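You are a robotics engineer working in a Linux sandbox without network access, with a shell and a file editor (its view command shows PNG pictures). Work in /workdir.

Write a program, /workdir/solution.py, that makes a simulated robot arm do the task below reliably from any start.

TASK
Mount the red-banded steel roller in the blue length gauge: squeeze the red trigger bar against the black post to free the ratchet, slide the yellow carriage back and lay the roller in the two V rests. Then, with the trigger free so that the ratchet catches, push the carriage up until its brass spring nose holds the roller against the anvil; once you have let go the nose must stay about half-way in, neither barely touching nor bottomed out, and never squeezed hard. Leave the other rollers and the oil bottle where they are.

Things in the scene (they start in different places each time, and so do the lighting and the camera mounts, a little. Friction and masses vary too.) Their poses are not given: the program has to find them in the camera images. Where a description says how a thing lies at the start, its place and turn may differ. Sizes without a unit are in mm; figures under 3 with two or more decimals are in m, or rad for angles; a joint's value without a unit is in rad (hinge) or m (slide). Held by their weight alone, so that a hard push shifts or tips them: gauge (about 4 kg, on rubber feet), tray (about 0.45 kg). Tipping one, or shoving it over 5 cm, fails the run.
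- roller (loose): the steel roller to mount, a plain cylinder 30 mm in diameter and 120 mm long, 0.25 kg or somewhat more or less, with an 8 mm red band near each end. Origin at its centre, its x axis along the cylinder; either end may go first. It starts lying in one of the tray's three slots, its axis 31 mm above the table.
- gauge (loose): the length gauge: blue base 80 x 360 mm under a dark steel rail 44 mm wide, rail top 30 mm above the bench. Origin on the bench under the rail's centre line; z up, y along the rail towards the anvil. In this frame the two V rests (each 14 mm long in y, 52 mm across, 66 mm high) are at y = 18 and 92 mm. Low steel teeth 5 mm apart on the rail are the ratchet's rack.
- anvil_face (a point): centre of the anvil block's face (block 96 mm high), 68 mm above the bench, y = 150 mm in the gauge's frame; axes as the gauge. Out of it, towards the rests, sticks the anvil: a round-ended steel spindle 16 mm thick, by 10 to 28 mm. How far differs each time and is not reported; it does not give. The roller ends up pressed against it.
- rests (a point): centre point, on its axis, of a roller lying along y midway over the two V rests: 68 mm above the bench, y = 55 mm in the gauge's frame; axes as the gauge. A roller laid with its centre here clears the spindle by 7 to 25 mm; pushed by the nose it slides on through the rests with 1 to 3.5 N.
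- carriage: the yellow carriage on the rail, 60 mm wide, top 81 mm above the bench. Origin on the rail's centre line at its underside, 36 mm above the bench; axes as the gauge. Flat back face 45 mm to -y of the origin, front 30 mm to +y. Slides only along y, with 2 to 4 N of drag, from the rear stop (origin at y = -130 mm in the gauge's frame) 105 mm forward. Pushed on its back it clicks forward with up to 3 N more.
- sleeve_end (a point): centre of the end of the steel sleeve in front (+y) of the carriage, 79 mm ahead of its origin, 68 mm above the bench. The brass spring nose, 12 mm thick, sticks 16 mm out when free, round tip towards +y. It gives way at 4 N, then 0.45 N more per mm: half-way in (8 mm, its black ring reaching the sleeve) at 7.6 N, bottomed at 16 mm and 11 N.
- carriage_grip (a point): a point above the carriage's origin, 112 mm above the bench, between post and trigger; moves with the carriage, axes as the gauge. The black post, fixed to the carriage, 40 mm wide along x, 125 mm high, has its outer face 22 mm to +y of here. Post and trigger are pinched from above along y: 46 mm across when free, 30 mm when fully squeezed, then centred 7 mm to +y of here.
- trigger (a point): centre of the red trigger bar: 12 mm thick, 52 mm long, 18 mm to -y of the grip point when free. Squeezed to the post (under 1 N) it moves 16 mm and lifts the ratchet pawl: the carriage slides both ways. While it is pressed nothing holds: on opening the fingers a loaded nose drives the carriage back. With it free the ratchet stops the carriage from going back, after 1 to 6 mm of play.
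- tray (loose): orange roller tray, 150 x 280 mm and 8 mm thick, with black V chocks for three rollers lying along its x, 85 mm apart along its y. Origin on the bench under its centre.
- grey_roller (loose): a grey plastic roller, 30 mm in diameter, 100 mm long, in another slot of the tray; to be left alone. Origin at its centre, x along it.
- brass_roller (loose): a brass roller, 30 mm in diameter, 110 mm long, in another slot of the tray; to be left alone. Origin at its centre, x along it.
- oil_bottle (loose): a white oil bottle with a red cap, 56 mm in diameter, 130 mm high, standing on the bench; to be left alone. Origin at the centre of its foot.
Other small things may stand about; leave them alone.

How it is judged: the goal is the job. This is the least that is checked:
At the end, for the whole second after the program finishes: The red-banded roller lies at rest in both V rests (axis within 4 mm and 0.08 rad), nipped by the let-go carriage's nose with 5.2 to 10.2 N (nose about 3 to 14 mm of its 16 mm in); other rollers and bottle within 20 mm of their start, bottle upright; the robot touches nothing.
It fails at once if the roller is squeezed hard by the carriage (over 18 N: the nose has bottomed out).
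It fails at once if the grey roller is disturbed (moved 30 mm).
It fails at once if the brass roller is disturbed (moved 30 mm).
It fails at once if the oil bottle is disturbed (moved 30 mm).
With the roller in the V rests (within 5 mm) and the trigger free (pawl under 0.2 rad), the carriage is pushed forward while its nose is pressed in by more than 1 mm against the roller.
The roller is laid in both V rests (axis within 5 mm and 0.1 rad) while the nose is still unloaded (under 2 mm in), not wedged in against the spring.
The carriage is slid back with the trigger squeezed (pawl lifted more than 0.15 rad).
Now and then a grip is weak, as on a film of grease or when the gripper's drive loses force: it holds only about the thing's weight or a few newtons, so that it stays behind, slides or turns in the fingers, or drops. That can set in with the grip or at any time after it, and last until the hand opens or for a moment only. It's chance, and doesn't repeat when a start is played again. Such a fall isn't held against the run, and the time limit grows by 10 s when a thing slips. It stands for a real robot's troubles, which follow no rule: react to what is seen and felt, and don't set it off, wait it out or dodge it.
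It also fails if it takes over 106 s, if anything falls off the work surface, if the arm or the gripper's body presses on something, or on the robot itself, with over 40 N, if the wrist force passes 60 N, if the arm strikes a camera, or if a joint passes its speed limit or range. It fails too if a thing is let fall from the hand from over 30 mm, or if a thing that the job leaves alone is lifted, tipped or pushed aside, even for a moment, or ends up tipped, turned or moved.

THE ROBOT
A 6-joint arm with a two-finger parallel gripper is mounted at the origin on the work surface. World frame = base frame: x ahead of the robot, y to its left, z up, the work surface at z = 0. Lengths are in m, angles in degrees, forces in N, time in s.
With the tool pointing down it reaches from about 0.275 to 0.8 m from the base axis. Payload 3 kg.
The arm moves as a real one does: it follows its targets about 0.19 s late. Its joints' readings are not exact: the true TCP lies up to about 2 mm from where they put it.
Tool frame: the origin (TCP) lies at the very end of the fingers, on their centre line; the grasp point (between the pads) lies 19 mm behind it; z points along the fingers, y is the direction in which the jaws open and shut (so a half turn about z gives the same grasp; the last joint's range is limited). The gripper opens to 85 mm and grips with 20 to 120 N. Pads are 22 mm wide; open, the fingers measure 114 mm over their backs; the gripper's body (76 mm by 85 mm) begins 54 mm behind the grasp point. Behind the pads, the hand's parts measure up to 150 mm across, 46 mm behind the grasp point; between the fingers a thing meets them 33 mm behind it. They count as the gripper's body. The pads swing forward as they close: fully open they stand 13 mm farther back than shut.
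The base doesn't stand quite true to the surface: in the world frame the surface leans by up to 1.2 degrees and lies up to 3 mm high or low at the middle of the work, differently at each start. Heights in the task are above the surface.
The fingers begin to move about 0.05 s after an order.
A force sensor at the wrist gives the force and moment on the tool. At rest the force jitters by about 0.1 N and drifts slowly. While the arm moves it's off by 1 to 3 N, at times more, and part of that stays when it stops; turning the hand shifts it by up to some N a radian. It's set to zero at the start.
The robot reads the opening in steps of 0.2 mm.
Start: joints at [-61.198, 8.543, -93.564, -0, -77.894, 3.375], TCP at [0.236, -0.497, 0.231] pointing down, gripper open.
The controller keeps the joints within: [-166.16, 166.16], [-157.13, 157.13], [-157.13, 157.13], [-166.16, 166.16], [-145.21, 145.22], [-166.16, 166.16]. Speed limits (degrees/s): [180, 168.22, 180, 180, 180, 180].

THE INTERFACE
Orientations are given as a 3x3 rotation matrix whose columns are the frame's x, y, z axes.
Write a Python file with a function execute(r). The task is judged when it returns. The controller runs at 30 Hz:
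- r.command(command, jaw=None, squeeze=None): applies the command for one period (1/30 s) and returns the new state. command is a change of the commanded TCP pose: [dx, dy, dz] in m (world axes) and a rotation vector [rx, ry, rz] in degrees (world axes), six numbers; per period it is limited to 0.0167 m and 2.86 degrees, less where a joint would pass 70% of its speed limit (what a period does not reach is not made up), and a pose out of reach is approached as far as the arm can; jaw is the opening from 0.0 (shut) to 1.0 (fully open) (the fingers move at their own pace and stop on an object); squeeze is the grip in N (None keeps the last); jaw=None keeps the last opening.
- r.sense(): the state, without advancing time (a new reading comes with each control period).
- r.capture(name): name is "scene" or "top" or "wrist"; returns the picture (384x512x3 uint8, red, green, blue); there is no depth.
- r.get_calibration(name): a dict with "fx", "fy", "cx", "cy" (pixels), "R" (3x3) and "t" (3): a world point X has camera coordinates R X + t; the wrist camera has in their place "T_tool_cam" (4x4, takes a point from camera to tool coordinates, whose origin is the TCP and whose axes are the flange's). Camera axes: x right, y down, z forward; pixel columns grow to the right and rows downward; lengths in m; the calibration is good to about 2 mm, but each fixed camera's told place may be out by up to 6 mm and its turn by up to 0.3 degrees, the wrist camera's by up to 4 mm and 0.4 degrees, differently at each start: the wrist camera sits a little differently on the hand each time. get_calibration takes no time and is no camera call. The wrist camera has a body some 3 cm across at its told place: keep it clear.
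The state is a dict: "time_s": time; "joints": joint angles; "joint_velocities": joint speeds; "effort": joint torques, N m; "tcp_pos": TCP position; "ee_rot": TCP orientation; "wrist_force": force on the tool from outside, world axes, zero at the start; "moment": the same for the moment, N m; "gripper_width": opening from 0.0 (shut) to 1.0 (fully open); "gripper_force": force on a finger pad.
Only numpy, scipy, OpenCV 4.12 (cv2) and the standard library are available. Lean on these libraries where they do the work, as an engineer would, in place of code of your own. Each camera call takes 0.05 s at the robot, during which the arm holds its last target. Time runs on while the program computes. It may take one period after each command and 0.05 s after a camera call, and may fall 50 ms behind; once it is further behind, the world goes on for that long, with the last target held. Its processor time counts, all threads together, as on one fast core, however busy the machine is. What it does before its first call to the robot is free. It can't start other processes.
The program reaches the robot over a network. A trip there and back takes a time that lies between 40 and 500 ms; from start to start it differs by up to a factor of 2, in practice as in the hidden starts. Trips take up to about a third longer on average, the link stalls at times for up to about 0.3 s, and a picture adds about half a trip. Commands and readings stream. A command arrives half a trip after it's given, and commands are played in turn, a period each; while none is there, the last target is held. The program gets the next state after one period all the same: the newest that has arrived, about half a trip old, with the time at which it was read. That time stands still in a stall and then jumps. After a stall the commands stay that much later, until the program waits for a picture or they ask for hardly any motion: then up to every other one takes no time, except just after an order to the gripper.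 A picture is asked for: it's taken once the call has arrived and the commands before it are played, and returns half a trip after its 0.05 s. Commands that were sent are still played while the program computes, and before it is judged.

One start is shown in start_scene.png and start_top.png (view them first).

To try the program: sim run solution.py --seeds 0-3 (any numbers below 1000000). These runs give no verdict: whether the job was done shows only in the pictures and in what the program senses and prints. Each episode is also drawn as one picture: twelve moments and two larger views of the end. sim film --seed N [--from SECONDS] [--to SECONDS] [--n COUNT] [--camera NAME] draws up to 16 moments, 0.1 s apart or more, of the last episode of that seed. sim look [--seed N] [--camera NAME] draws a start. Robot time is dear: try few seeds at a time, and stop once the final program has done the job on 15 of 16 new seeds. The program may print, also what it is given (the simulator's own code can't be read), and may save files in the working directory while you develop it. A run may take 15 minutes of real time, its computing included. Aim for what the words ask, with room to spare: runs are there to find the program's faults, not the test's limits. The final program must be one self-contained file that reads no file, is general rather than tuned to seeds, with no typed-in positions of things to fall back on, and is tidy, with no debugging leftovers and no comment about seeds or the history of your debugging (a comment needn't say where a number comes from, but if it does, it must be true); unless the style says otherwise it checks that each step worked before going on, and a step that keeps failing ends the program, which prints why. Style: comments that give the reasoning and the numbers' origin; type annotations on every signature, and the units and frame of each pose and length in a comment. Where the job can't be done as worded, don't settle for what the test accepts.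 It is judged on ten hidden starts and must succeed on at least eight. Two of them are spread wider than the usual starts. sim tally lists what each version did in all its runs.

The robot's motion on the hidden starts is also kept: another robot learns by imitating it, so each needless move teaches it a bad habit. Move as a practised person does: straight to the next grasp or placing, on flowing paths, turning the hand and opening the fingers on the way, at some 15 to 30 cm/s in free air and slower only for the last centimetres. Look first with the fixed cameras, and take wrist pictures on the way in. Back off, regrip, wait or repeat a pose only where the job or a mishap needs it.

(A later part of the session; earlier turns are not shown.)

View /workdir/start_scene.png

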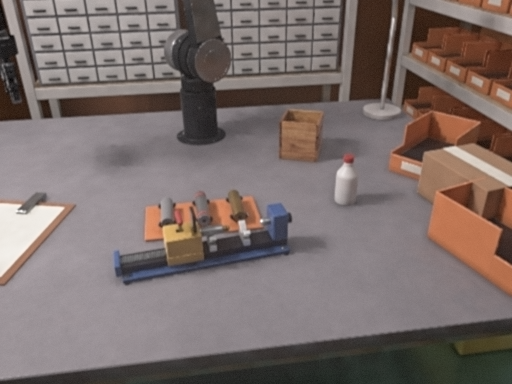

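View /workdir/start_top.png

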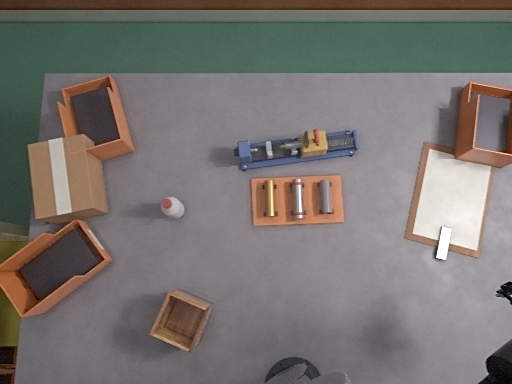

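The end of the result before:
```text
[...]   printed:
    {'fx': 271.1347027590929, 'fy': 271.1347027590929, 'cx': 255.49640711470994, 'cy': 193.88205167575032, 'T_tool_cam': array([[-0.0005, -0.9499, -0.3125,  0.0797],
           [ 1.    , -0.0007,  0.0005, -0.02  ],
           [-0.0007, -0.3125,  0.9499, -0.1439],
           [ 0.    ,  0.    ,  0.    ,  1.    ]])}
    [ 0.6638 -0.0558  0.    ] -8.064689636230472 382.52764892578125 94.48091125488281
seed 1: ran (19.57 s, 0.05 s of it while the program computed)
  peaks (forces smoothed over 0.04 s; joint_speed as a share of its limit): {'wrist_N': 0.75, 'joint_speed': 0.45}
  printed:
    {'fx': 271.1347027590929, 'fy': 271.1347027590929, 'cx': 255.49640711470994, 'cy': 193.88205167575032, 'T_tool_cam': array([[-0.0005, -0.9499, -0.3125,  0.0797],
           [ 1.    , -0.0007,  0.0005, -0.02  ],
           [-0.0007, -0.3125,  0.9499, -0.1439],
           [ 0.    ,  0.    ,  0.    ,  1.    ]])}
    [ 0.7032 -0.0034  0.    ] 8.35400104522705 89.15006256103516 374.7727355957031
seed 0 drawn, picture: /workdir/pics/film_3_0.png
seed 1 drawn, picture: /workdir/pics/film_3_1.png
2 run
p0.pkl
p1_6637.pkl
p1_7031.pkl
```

```bash
cd /workdir; python3 -c "
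import cv2,numpy as np,pickle
np.set_printoptions(precision=4,suppress=True,linewidth=150)
for f in ['6637','7031']:
  D,log,g,a=pickle.load(open(f'd/p1_{f}.pkl','rb'))
  im=[d['im'][:,:,::-1] for d in D]
  for d in D: print(d['tag'],d['s0']['time_s'],d['s']['time_s'],d['s']['tcp_pos'],(d['s']['tcp_pos']-d['cmd'][0])*1000,d['s']['wrist_force'],d['s']['gripper_width'])
  im=im[1:]
  cv2.imwrite(f'm{f}.png',np.vstack([np.hstack(im[i:i+3]) for i in range(0,12,3)]))"
```

View /workdir/m6637.png

View /workdir/m7031.png

```text
top 0.0 0.2083 [ 0.2361 -0.4965  0.2308] [0.0037 0.0004 0.0011] [-0.0178  0.011   0.008 ] 0.9988992974238876
scene 0.2083 0.4917 [ 0.2361 -0.4965  0.2307] [ 0.0013  0.0075 -0.0114] [-0.056   0.0552 -0.086 ] 0.9988992974238876
w0 0.4917 0.775 [ 0.2361 -0.4965  0.2308] [ 0.0005  0.0071 -0.0067] [-0.0603 -0.058  -0.0737] 0.9988992974238876
a0 3.775 4.0583 [ 0.6577 -0.0961  0.1905] [-0.4922 -0.64    0.5237] [-6.4483 -1.5052  0.0616] 0.9988992974238876
a 4.8583 5.1417 [ 0.6583 -0.0956  0.1905] [ 0.1032 -0.1891  0.5283] [-6.4372 -1.7554 -0.3013] 0.9988992974238876
b 6.4417 6.725 [ 0.6583 -0.0956  0.1458] [ 0.1738 -0.1985  0.7816] [-6.0767 -1.7653  0.0429] 0.9988992974238876
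c 8.225 8.5083 [0.6743 0.0129 0.1405] [ 0.7083 -0.5446  0.511 ] [-6.3578 -1.8332  0.0289] 0.9988992974238876
c2 9.1083 9.3917 [0.6737 0.0139 0.1405] [0.1591 0.4496 0.5238] [-6.6131 -2.0083  0.0107] 0.4994496487119438
c3 9.9833 10.2833 [0.6734 0.0135 0.1406] [-0.1915 -0.0209  0.5944] [-6.2557 -2.1521  0.1843] 0.0
d 12.7833 13.075 [0.6723 0.0026 0.1505] [ 0.148  -1.0014  0.5281] [ -5.7698 -11.5835  -0.1546] 0.9988992974238876
sd 13.075 13.35 [0.6723 0.0032 0.1505] [ 0.105  -0.4113  0.5382] [ -6.1267 -11.7418  -0.0517] 0.9988992974238876
e 15.45 15.7333 [ 0.6469 -0.1743  0.1505] [-0.0319  0.324   0.531 ] [-7.904  -6.6173 -0.2094] 0.0
f 17.8333 18.1083 [ 0.4857 -0.0302  0.1504] [0.1909 0.3578 0.4165] [-6.0766 -1.7041  0.061 ] 0.9988992974238876
top 0.0 0.2 [ 0.2361 -0.4965  0.2308] [-0.0034 -0.0019  0.0014] [-0.0481 -0.044  -0.0889] 0.9988992974238876
scene 0.2 0.4917 [ 0.2361 -0.4965  0.2308] [ 0.0033  0.0065 -0.    ] [ 0.0022 -0.1198 -0.0875] 0.9988992974238876
w0 0.4917 0.7667 [ 0.2361 -0.4965  0.2307] [ 0.0025  0.0051 -0.0016] [0.0694 0.0867 0.0821] 0.9988992974238876
a0 3.7667 4.05 [ 0.7083 -0.0436  0.1906] [-0.6447 -0.658   0.6386] [ 1.415   5.7173 -0.0818] 0.9988992974238876
a 4.85 5.1333 [ 0.7091 -0.0432  0.1906] [ 0.1122 -0.2579  0.5567] [ 1.462   5.5542 -0.1777] 0.9988992974238876
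b 6.4333 6.7167 [ 0.7092 -0.0432  0.1458] [ 0.1792 -0.2627  0.7929] [1.4465 5.5552 0.0784] 0.9988992974238876
c 8.2167 8.5083 [0.6932 0.0652 0.1405] [ 0.1604 -0.6793  0.5369] [1.7115 5.2833 0.4119] 0.9988992974238876
c2 9.1083 9.4 [0.6931 0.0662 0.1405] [0.0544 0.3751 0.5497] [1.5877 5.2767 0.1371] 0.4994496487119438
c3 10.0 10.2917 [0.6931 0.0662 0.1405] [0.0546 0.3725 0.5484] [1.6778 5.3011 0.1989] 0.0
d 12.7917 13.0833 [0.6946 0.0554 0.1504] [ 0.1398 -0.5731  0.4327] [-4.243  8.298  0.039] 0.9988992974238876
sd 13.0833 13.3667 [0.6946 0.0554 0.1505] [ 0.161  -0.5915  0.5461] [-4.0692  8.2412  0.1443] 0.9988992974238876
e 15.4667 15.7583 [ 0.7208 -0.122   0.1506] [0.1461 0.104  0.5983] [-0.8044  8.1261 -0.1455] 0.0
f 17.8583 18.15 [ 0.5252 -0.0294  0.1504] [0.1144 0.1753 0.4475] [1.6818 5.5123 0.0209] 0.9988992974238876
```

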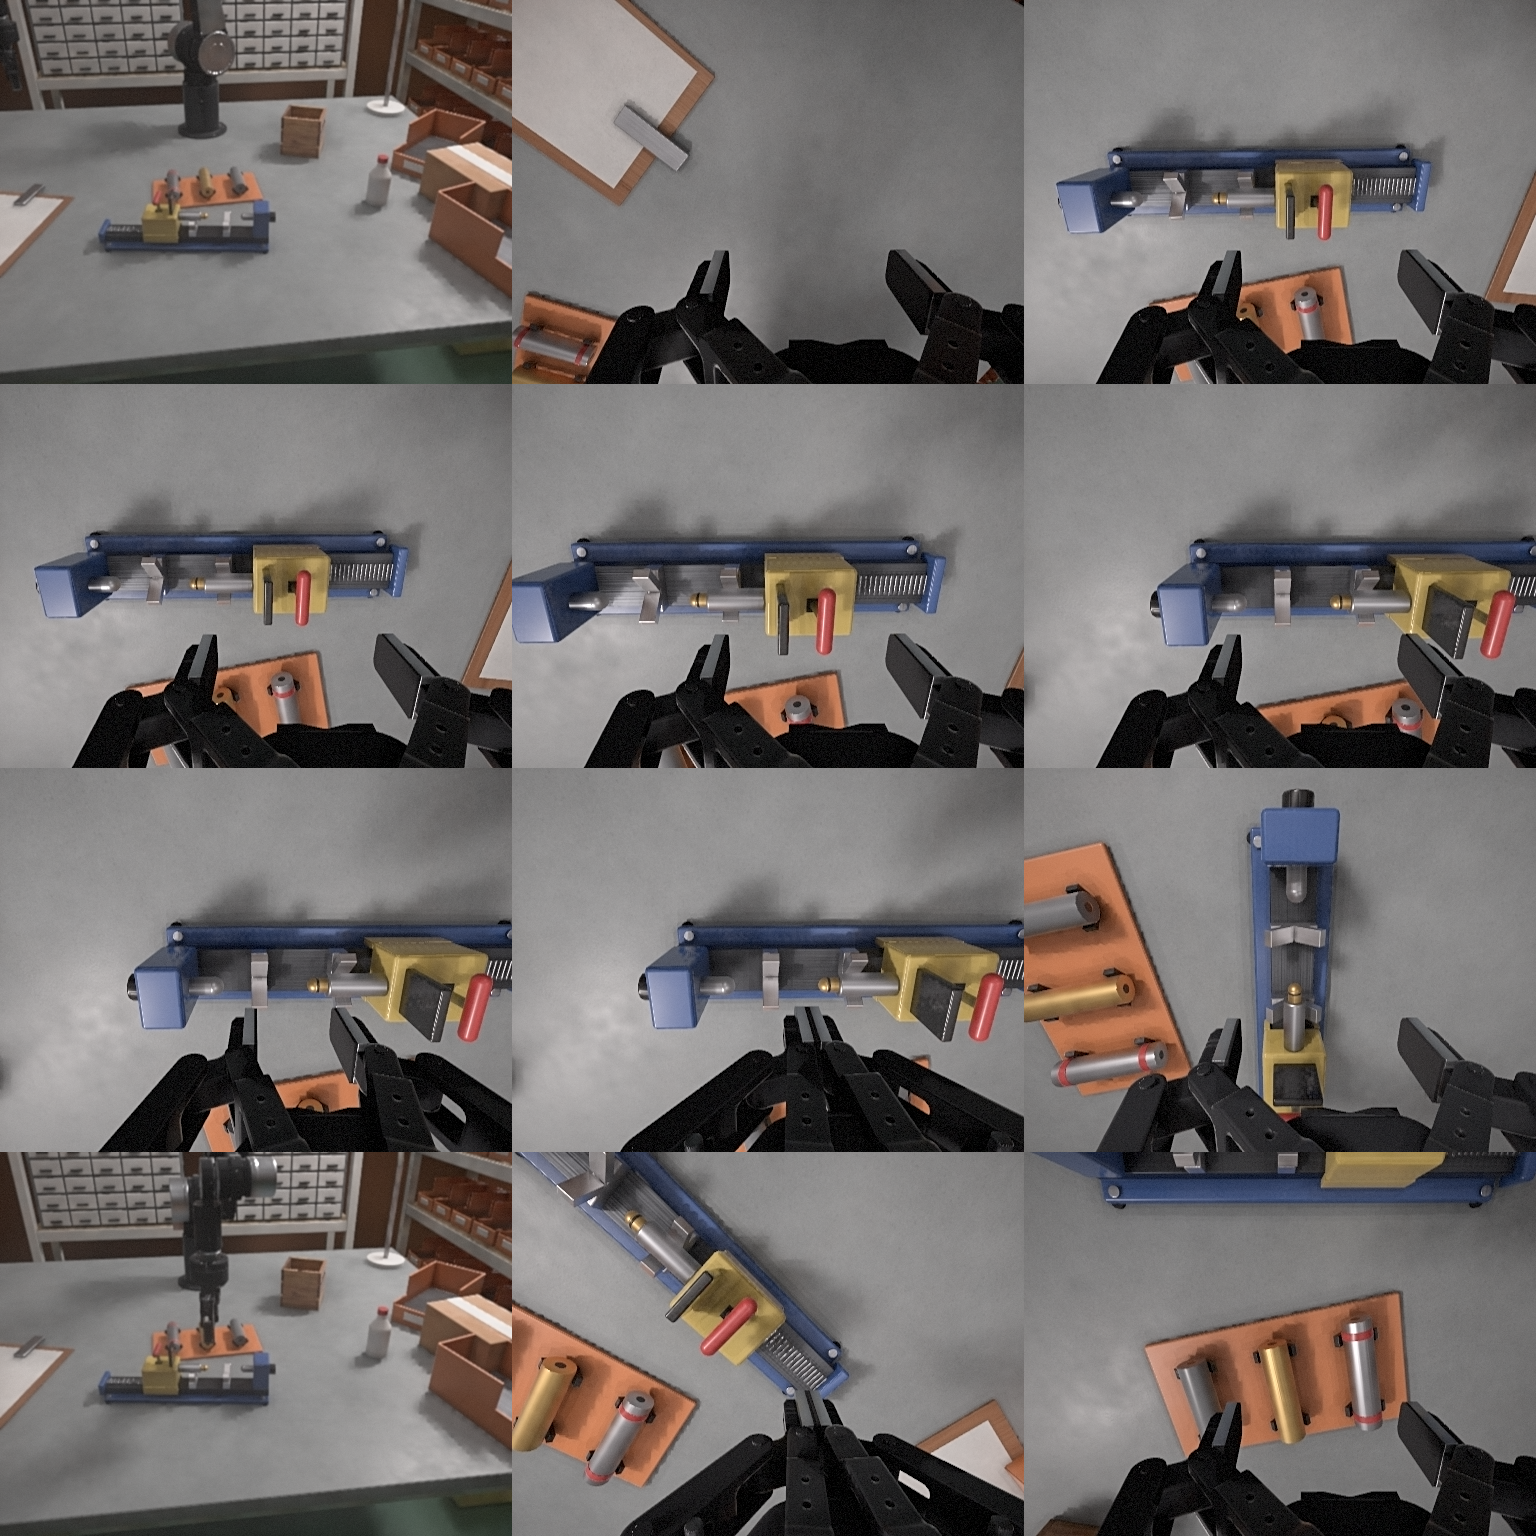

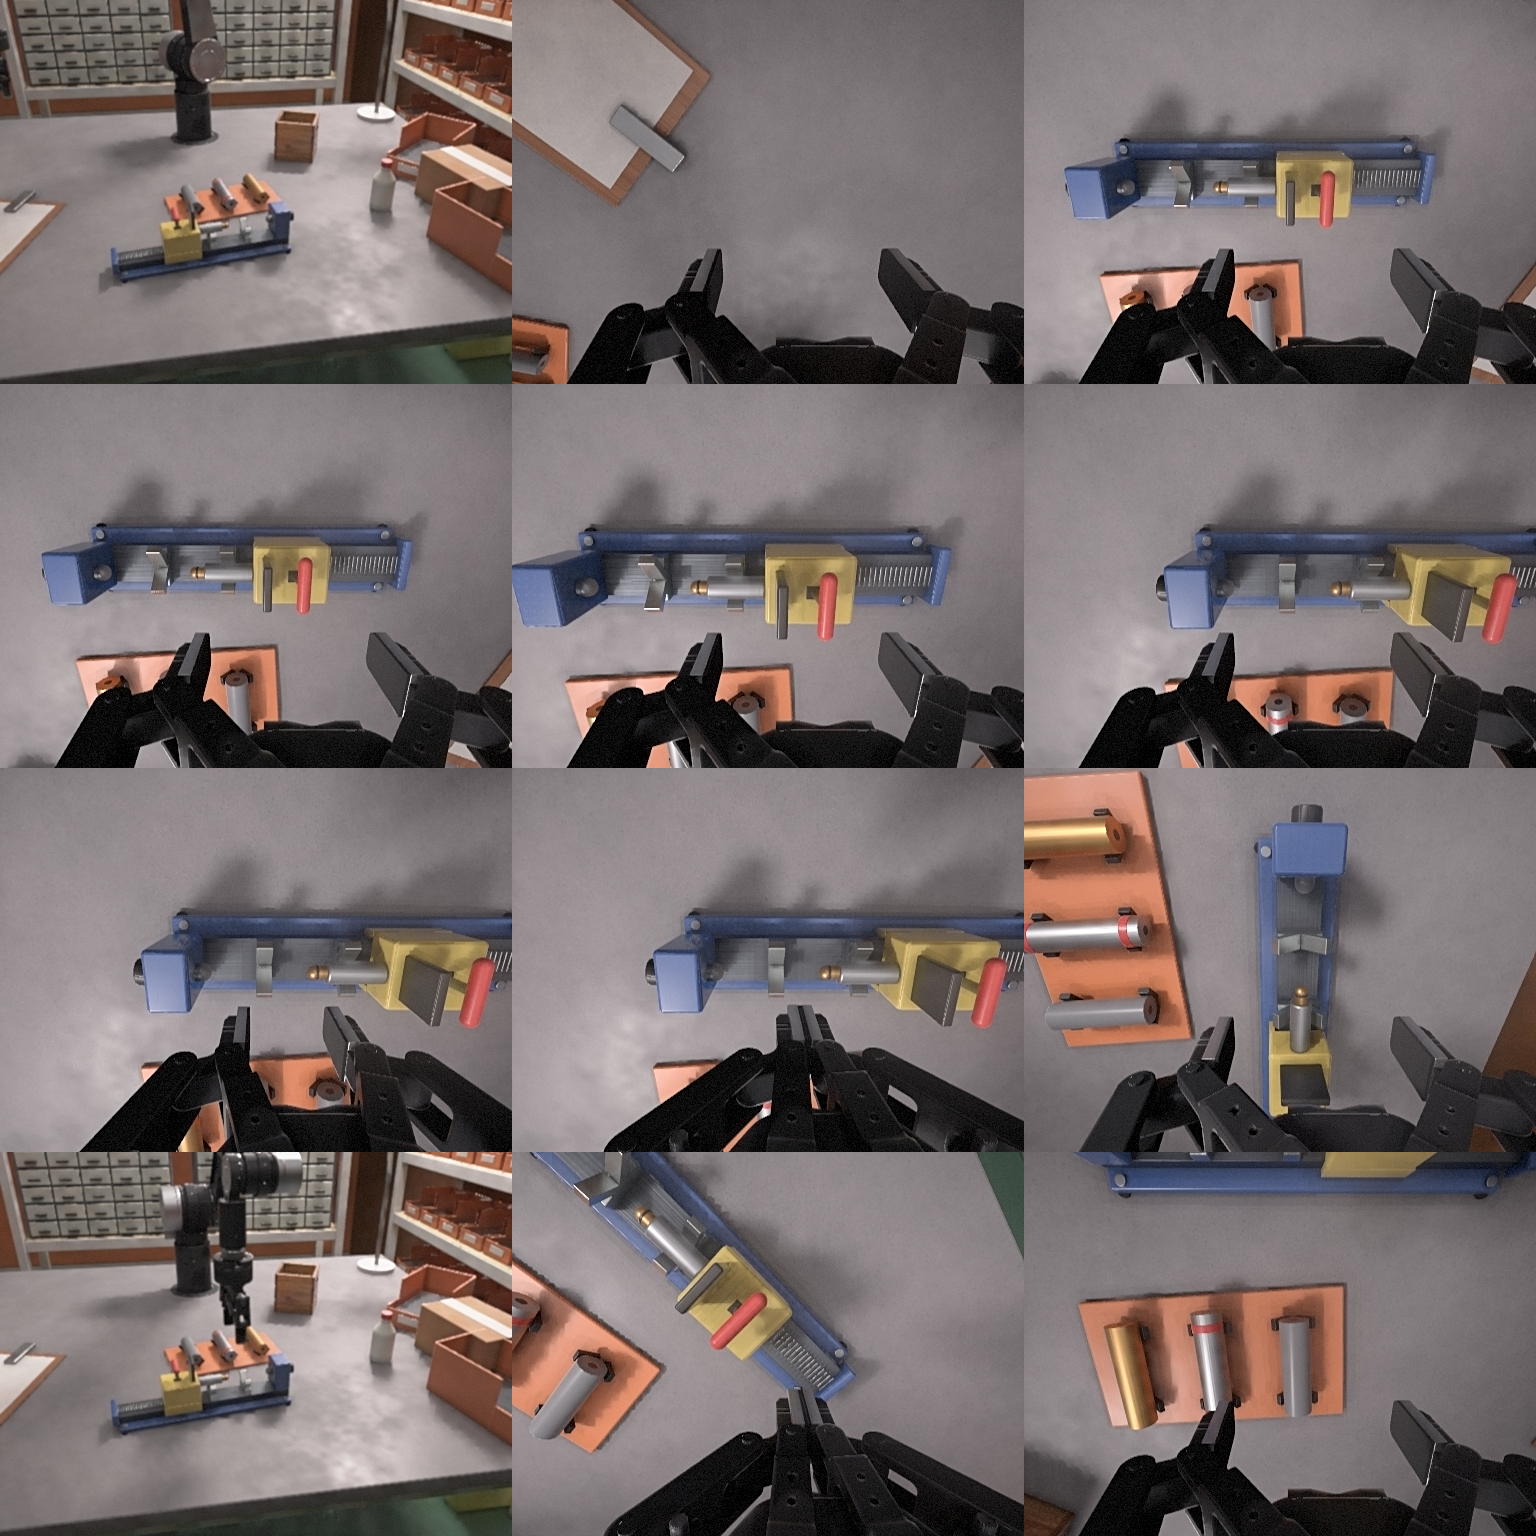

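```bash
cd /workdir; cat > z.py <<'E'
import cv2,numpy as np,pickle
def load(f): return {d['tag']:d for d in pickle.load(open(f'd/p1_{f}.pkl','rb'))[0]}
def crop(d,x0,y0,x1,y1,k): return cv2.resize(d['im'][y0:y1,x0:x1,::-1],None,fx=k,fy=k,interpolation=cv2.INTER_CUBIC)
if __name__=='__main__':
    A,B=load(6637),load(7031)
    cv2.imwrite('z1.png',np.vstack([crop(A['b'],0,130,460,340,3.5),crop(B['b'],0,130,460,340,3.5)]))
    cv2.imwrite('z2.png',np.hstack([crop(A['d'],170,10,470,384,3),crop(B['d'],170,10,470,384,3)]))
E
python3 z.py
```

View /workdir/z1.png

View /workdir/z2.png

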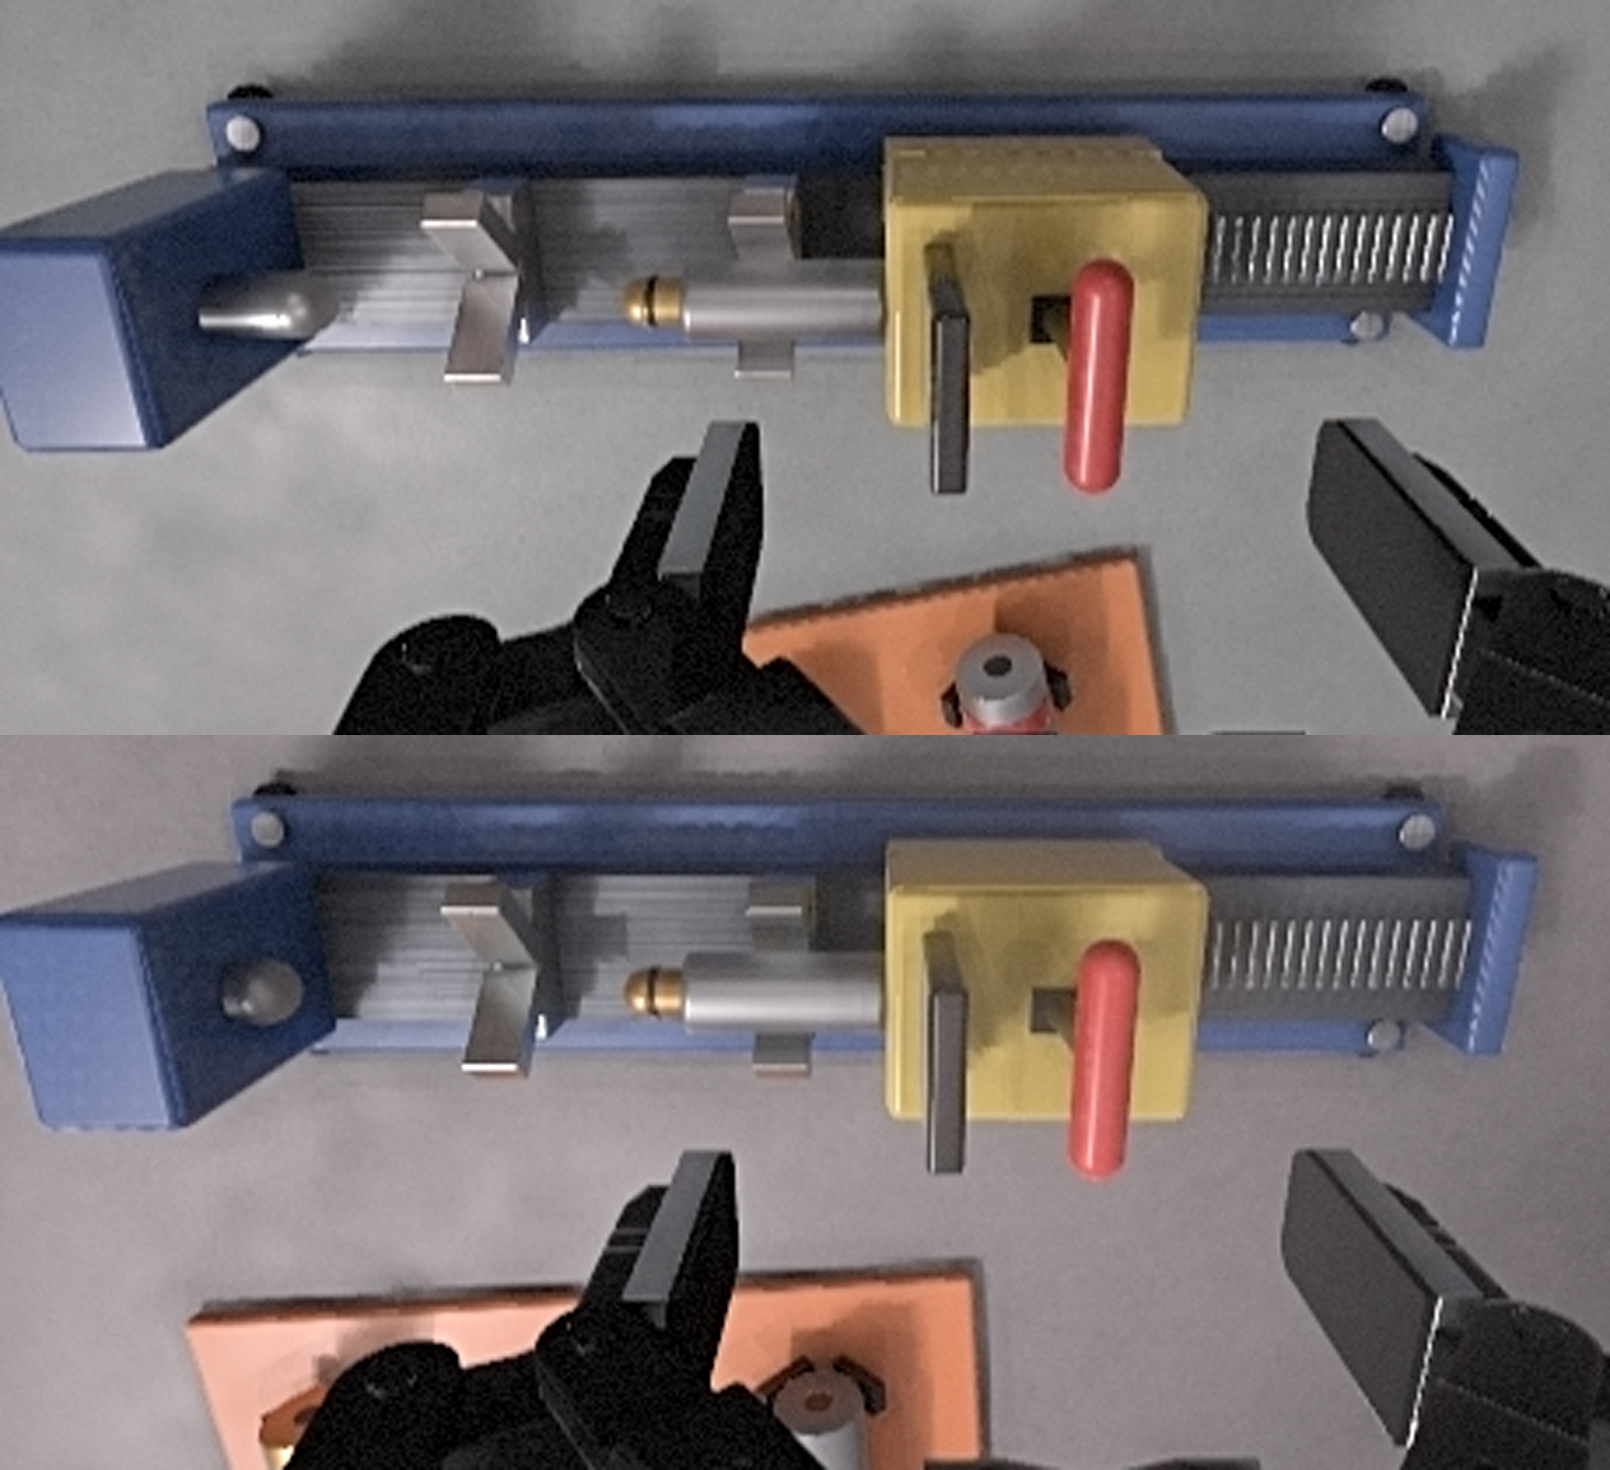

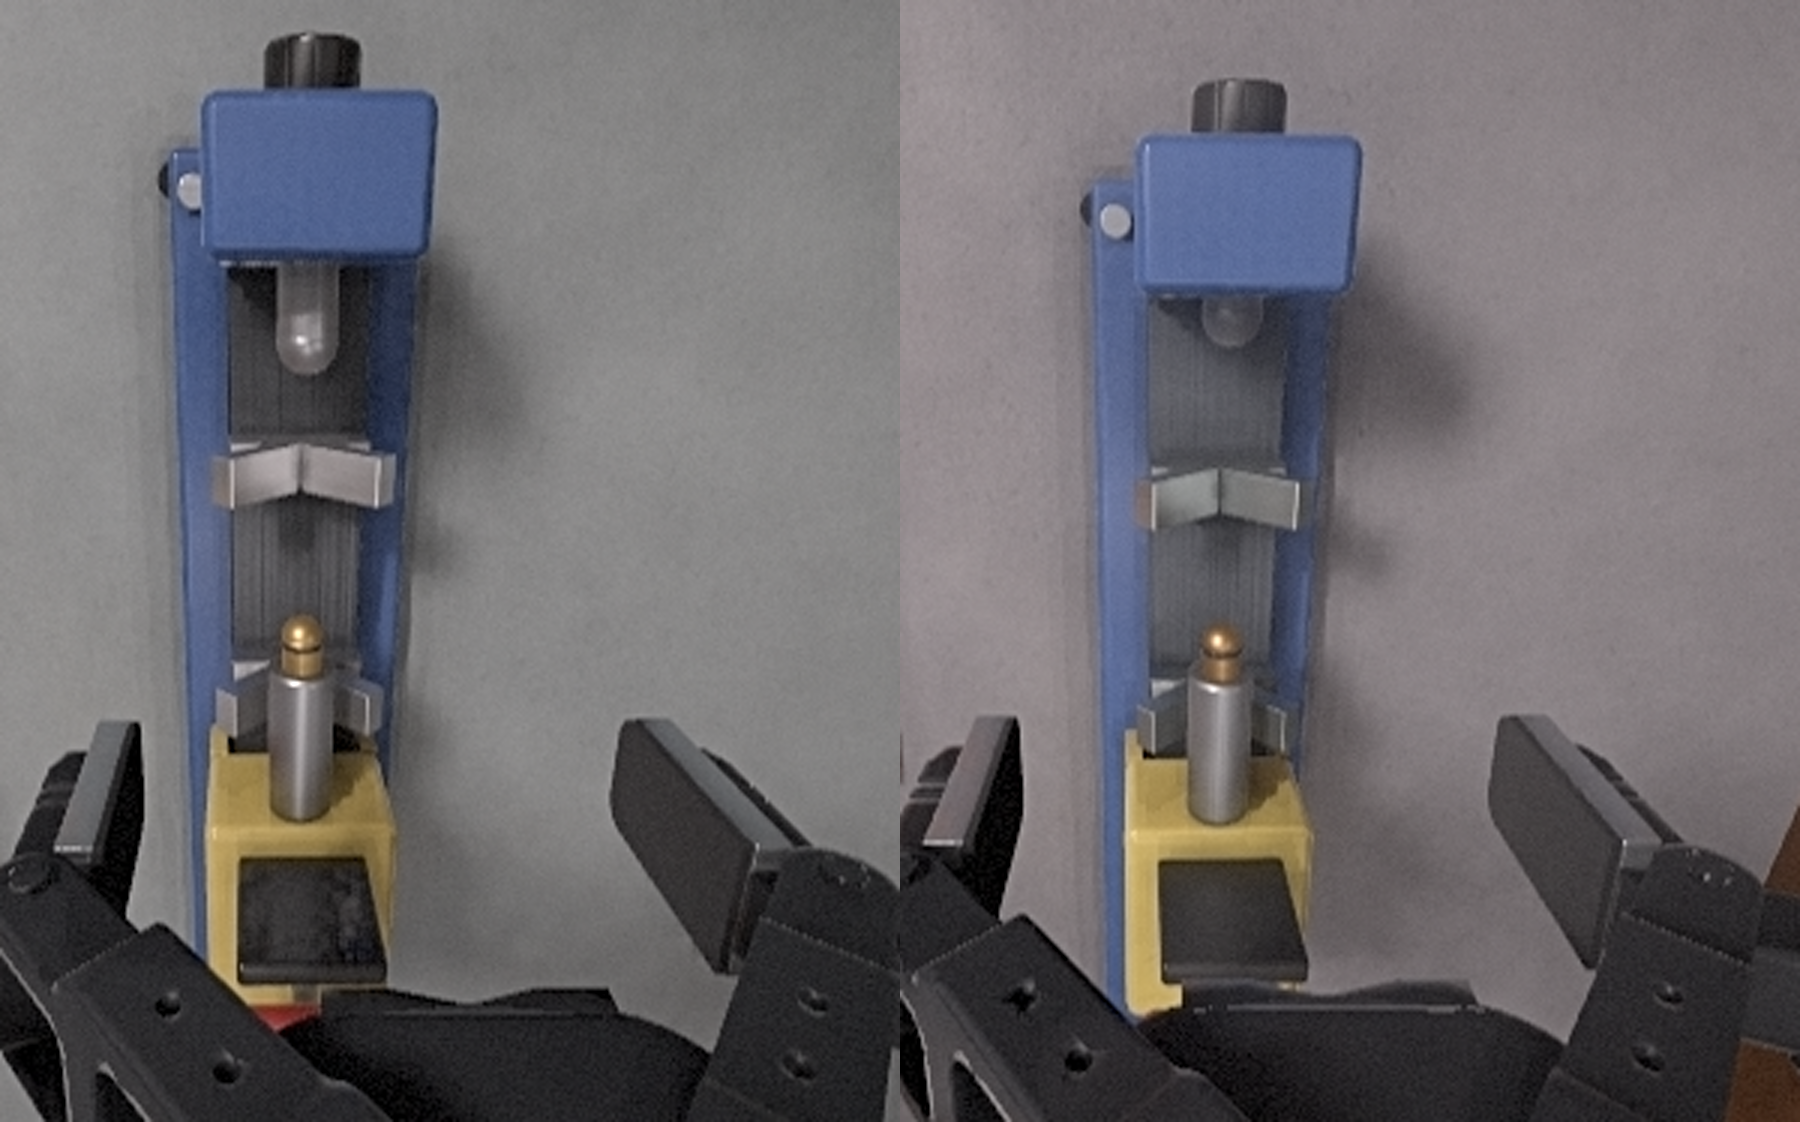

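```bash
cd /workdir; cat > vis.py <<'E'
from __future__ import annotations
from dataclasses import dataclass
from typing import Any, Callable
import cv2
import numpy as np
from scipy.ndimage import gaussian_filter1d
from scipy.optimize import least_squares
from scipy.spatial.transform import Rotation
Array=np.ndarray
# (Y, Cr, Cb)
COLOURS={'grey':(0,0,0),'blue':(0,-14,26),'yellow':(0,16,-44),'red':(0,55,-12),'brass':(0,20,-32),'pad':(-70,0,0)}
Part=tuple
def pose(R,p):
    T=np.eye(4); T[:3,:3]=R; T[:3,3]=p; return T
def apply(T,X): return X@T[:3,:3].T+T[:3,3]
def box(x,y,z): return np.array([(a,b,c) for a in x for b in y for c in z],float)
A=np.linspace(0,2*np.pi,24,endpoint=False); RING=np.c_[np.cos(A),0*A,np.sin(A)]
def turned(*prof):
    return np.vstack([RING*r+(0,y,0) for y,r in prof])
class View:
    def __init__(s,im,c,T):
        s.ycc=cv2.cvtColor(im,cv2.COLOR_RGB2YCrCb).astype(np.float32)-np.float32([0,128,128]); s.im=im
        s.f=np.array([c['fx'],c['fy']]); s.c=np.array([c['cx'],c['cy']]); s.T=T; s.hidden=np.zeros(im.shape[:2],np.uint8)
    def project(s,X):
        Y=(X-s.T[:3,3])@s.T[:3,:3]; return Y[:,:2]/np.maximum(Y[:,2:],1)*s.f+s.c
    def sample(s,uv):
        uv=uv.astype(np.float32); return cv2.remap(s.ycc,uv[...,0],uv[...,1],cv2.INTER_LINEAR,borderMode=cv2.BORDER_REPLICATE)
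def edges(view,parts,reach):
    h,w=view.hidden.shape; lab=np.zeros((h,w),np.uint8); rows=[]; first=0
    uv=view.project(np.vstack([p for _,p in parts]))
    for k,(_,p) in enumerate(parts,1):
        hull=first+cv2.convexHull(uv[first:first+len(p)].astype(np.float32),returnPoints=False).ravel(); first+=len(p)
        cv2.fillConvexPoly(lab,np.round(uv[hull]*16).astype(np.int32),k,shift=4)
        nxt=np.roll(hull,-1); L=np.linalg.norm(uv[nxt]-uv[hull],axis=1); end=np.cumsum(L)
        s=np.arange(1,end[-1],2.5); e=np.searchsorted(end,s)
        rows.append(np.c_[np.full(len(s),k),hull[e],nxt[e],1-(end[e]-s)/L[e]])
    rows=np.vstack(rows); k,i,j=rows[:,:3].astype(int).T; t=rows[:,3:]
    at=uv[i]*(1-t)+uv[j]*t; n=(uv[j]-uv[i])[:,::-1]*(1,-1); n/=np.linalg.norm(n,axis=1,keepdims=True)
    def pix(img,q):
        q=np.clip(np.round(q).astype(int),0,(w-1,h-1)); return img[q[:,1],q[:,0]]
    ring=(cv2.dilate(lab,np.ones((15,15),np.uint8))>0)&(lab==0)&(view.hidden==0)
    bg=np.median(view.ycc[ring],axis=0)*(0,1,1) if ring.any() else np.zeros(3)
    col=np.array([bg]+[COLOURS[c] for c,_ in parts],float)
    out=pix(lab,at+2*n); d=col[k]-col[out]; c=np.linalg.norm(d,axis=1)
    ok=(pix(lab,at-1.5*n)==k)&(out<k)&(c>18)&(pix(view.hidden,at)==0)&np.all((at>3)&(at<(w-4,h-4)),axis=1)
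    i,j,t,at,n,d,c,k=(a[ok] for a in (i,j,t,at,n,d,c,k))
    if len(i)==0: return None
    s=np.arange(-reach-3,reach+3.1,.5)
    prof=np.einsum('nsc,nc->ns',view.sample(at[:,None]+s[:,None]*n[:,None]),d/c[:,None]**2)
    g=-2*gaussian_filter1d(prof,2,axis=1,order=1,mode='nearest')
    m=np.argmax((g*np.exp(-.5*(s/(1.5*reach))**2))[:,5:-5],axis=1)+5; r=np.arange(len(m))
    # centroid of gradient
    win=m[:,None]+np.arange(-4,5); gw=np.maximum(g[r[:,None],win]-.4*g[r,m][:,None],0)+1e-9
    off=(gw*s[win]).sum(1)/gw.sum(1)
    ok=g[r,m]>.07
    return dict(i=i[ok],j=j[ok],t=t[ok],n=n[ok],q=(at+off[:,None]*n)[ok],k=k[ok],total=len(ok),at=at[ok])
def resid(view,parts,E):
    V=np.vstack([p for _,p in parts]); X=V[E['i']]*(1-E['t'])+V[E['j']]*E['t']
    return np.sum((view.project(X)-E['q'])*E['n'],axis=1)
def draw(view,parts,k=3,reach=3):
    im=cv2.resize(view.im[:,:,::-1],None,fx=k,fy=k,interpolation=cv2.INTER_CUBIC)
    P=lambda q:np.round((q+.5)*k-.5).astype(np.int32)
    for c,p in parts:
        if c=='grey': cv2.polylines(im,[cv2.convexHull(P(view.project(p)))],True,(255,255,255),1)
    E=edges(view,parts,reach)
    if E:
        for a,q in zip(P(E['at']),P(E['q'])): cv2.circle(im,tuple(map(int,a)),1,(0,255,0),-1); cv2.circle(im,tuple(map(int,q)),1,(255,0,255),-1)
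    return im
E
cat > bundle.py <<'E'
from vis import *
import pickle,sys
np.set_printoptions(precision=2,suppress=True,linewidth=150)
DIM=dict(by0=-180,by1=180,bz0=4,bz1=16,ax=26,ay1=185,sx=26,sy0=-185,sy1=-175,sz=48,cx=30,cz0=18,sk0=-45,skx=30,sl=9,tl=26,tr=6,tz=112,pz=-13,pt=7,px=11,py=42.5,bx=40,az=96,ay0=150)
def gauge(T,y,D):
    def rest(c): return ('grey',box((-26,26),(c-7,c+7),(50,66)))
    tr=[(-D['tl']+D['tr']*(1-np.cos(a)),D['tr']*np.sin(a)) for a in (.2,.7,1.1,1.57)]
    trig=turned(*tr,*[(-a,b) for a,b in tr])[:,[1,0,2]]+(0,y-18,D['tz'])
    nose=turned((78,6),(89,6),(92,5.2),(94.2,3),(95,.5))+(0,y,68)
    P=[('blue',box((-D['bx'],D['bx']),(D['by0'],D['by1']),(D['bz0'],D['bz1']))),('grey',box((-22,22),(-175,150),(D['bz1'],30))),
       ('blue',box((-D['sx'],D['sx']),(D['sy0'],D['sy1']),(D['bz1'],D['sz']))),
       ('blue',box((-D['ax'],D['ax']),(D['ay0'],D['ay1']),(30,D['az']))),('grey',turned((122,8),(150,8))+(0,0,68)),rest(18),rest(92),
       ('yellow',box((D['skx']-7,D['skx']),(y+D['sk0'],y+30),(D['cz0'],37))),
       ('yellow',box((-D['cx'],D['cx']),(y-45,y+30),(36,81))),('brass',nose),('grey',turned((30,D['sl']),(79,D['sl']))+(0,y,68)),
       ('grey',box((-20,20),(y+16,y+22),(81,125))),('red',trig)]
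    return [(c,apply(T,p)) for c,p in P]
def pads(T,D):
    return [('pad',apply(T,box((-D['px'],D['px']),(s*D['py'],s*(D['py']+D['pt'])),(D['pz']-37,D['pz'])))) for s in (-1,1)]
def tool(d): return pose(d['s']['ee_rot'],d['s']['tcp_pos']*1000)
def cam(d,e):
    T=np.array(d['c']['T_tool_cam']).copy(); T[:3,3]=T[:3,3]*1000+e[:3]; T[:3,:3]=Rotation.from_rotvec(e[3:],degrees=True).as_matrix()@T[:3,:3]; return tool(d)@T
def gp(x): return pose(Rotation.from_euler('xyz',x[3:6],degrees=True).as_matrix(),x[:3])
if __name__=='__main__':
    S=[]
    for f,y in ((6637,-40),(7031,-33)):
        D,_,g,a=pickle.load(open(f'd/p1_{f}.pkl','rb')); D=[d for d in D if d['tag'] in('w0','a','b','c','d','e','f')]
        for d in D:
            d['v']=View(d['im'],d['c'],None)
            if d['tag']!='w0':
                m=(cv2.blur(d['v'].ycc[...,0],(5,5))<28).astype(np.uint8); m[:235]=0; d['v'].hidden=cv2.dilate(m,np.ones((13,13),np.uint8))
            else: d['v'].hidden[298:]=1
        S.append((D,np.r_[g*1000,0,0,np.degrees(a),y,np.zeros(6)]))
    K=list(DIM); x0=np.r_[[DIM[k] for k in K],S[0][1],S[1][1]]
    sd=np.r_[[.3 if k in('px','py','cx','tz','bx','az','ay0','tl','tr') else 8 for k in K],np.tile([20,20,3,1,1,5,20,2.5,2.5,2.5,.25,.25,.25],2)]
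    def each(x):
        Dm=dict(zip(K,x))
        for n,(D,_) in enumerate(S):
            p=x[len(K)+13*n:][:13]; G=gauge(gp(p),p[6],Dm)
            for d in D:
                d['v'].T=cam(d,p[7:]); yield d,(pads(tool(d),Dm) if d['tag']=='w0' else G)
    x=x0.copy()
    for it,reach in enumerate((16,16,12,10,8,6,5,4,3,3,2,2)):
        Es=[edges(d['v'],P,reach) for d,P in each(x)]
        s=sd.copy()
        if it<3: s[:len(K)]=.1
        def F(x):
            r=np.concatenate([resid(d['v'],P,E) for (d,P),E in zip(each(x),Es)]); c=reach/4
            return np.r_[np.sign(r)*c*np.sqrt(np.log1p((r/c)**2))/2,(x-x0)/s]
        x=least_squares(F,x,max_nfev=8).x
    print({k:round(v,1) for k,v in zip(K,x.tolist())}); print(x[len(K):].reshape(-1,13))
    for (d,P),E in zip(each(x),Es): r=resid(d['v'],P,E); print(d['tag'],len(r),E['total'],np.median(abs(r)))
    ims=[draw(d['v'],P,2) for d,P in each(x)]
    cv2.imwrite('z1.png',np.vstack([np.hstack(ims[0:3:2]),np.hstack(ims[4:6])]))
E
time python3 bundle.py
```

View /workdir/z1.png

```text
{'by0': -176.1, 'by1': 183.4, 'bz0': 8.9, 'bz1': 12.1, 'ax': 24.5, 'ay1': 183.2, 'sx': 28.9, 'sy0': -185.0, 'sy1': -186.6, 'sz': 44.9, 'cx': 29.4, 'cz0': 18.1, 'sk0': -45.0, 'skx': 29.5, 'sl': 10.6, 'tl': 26.0, 'tr': 5.8, 'tz': 111.7, 'pz': -16.8, 'pt': 9.5, 'px': 10.8, 'py': 42.5, 'bx': 39.9, 'az': 96.2, 'ay0': 150.3}
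[[654.75 -55.57   1.1    0.97   0.46  -8.3  -43.37   2.2   -1.57   0.34  -0.15   0.15   0.37]
 [704.1  -13.26  -1.92   0.33   1.03   7.77 -39.46   1.36   2.51  -0.61  -0.04   0.26   0.34]]
w0 97 106 0.42529537655855787
a 503 722 0.31218187710587186
b 485 809 0.32201458439152963
c 470 708 0.2887031022150841
d 500 599 0.21450459327332283
e 466 678 0.17108308936602068
f 249 410 0.20458249373638043
w0 97 108 0.274142015185401
a 547 721 0.22264459562896466
b 587 826 0.23697065196949452
c 478 708 0.21175823752528822
d 435 598 0.14639972070724316
e 536 677 0.12735476924702116
f 225 372 0.42650136495632096

real	0m33.516s
user	1m1.625s
sys	0m0.988s
```

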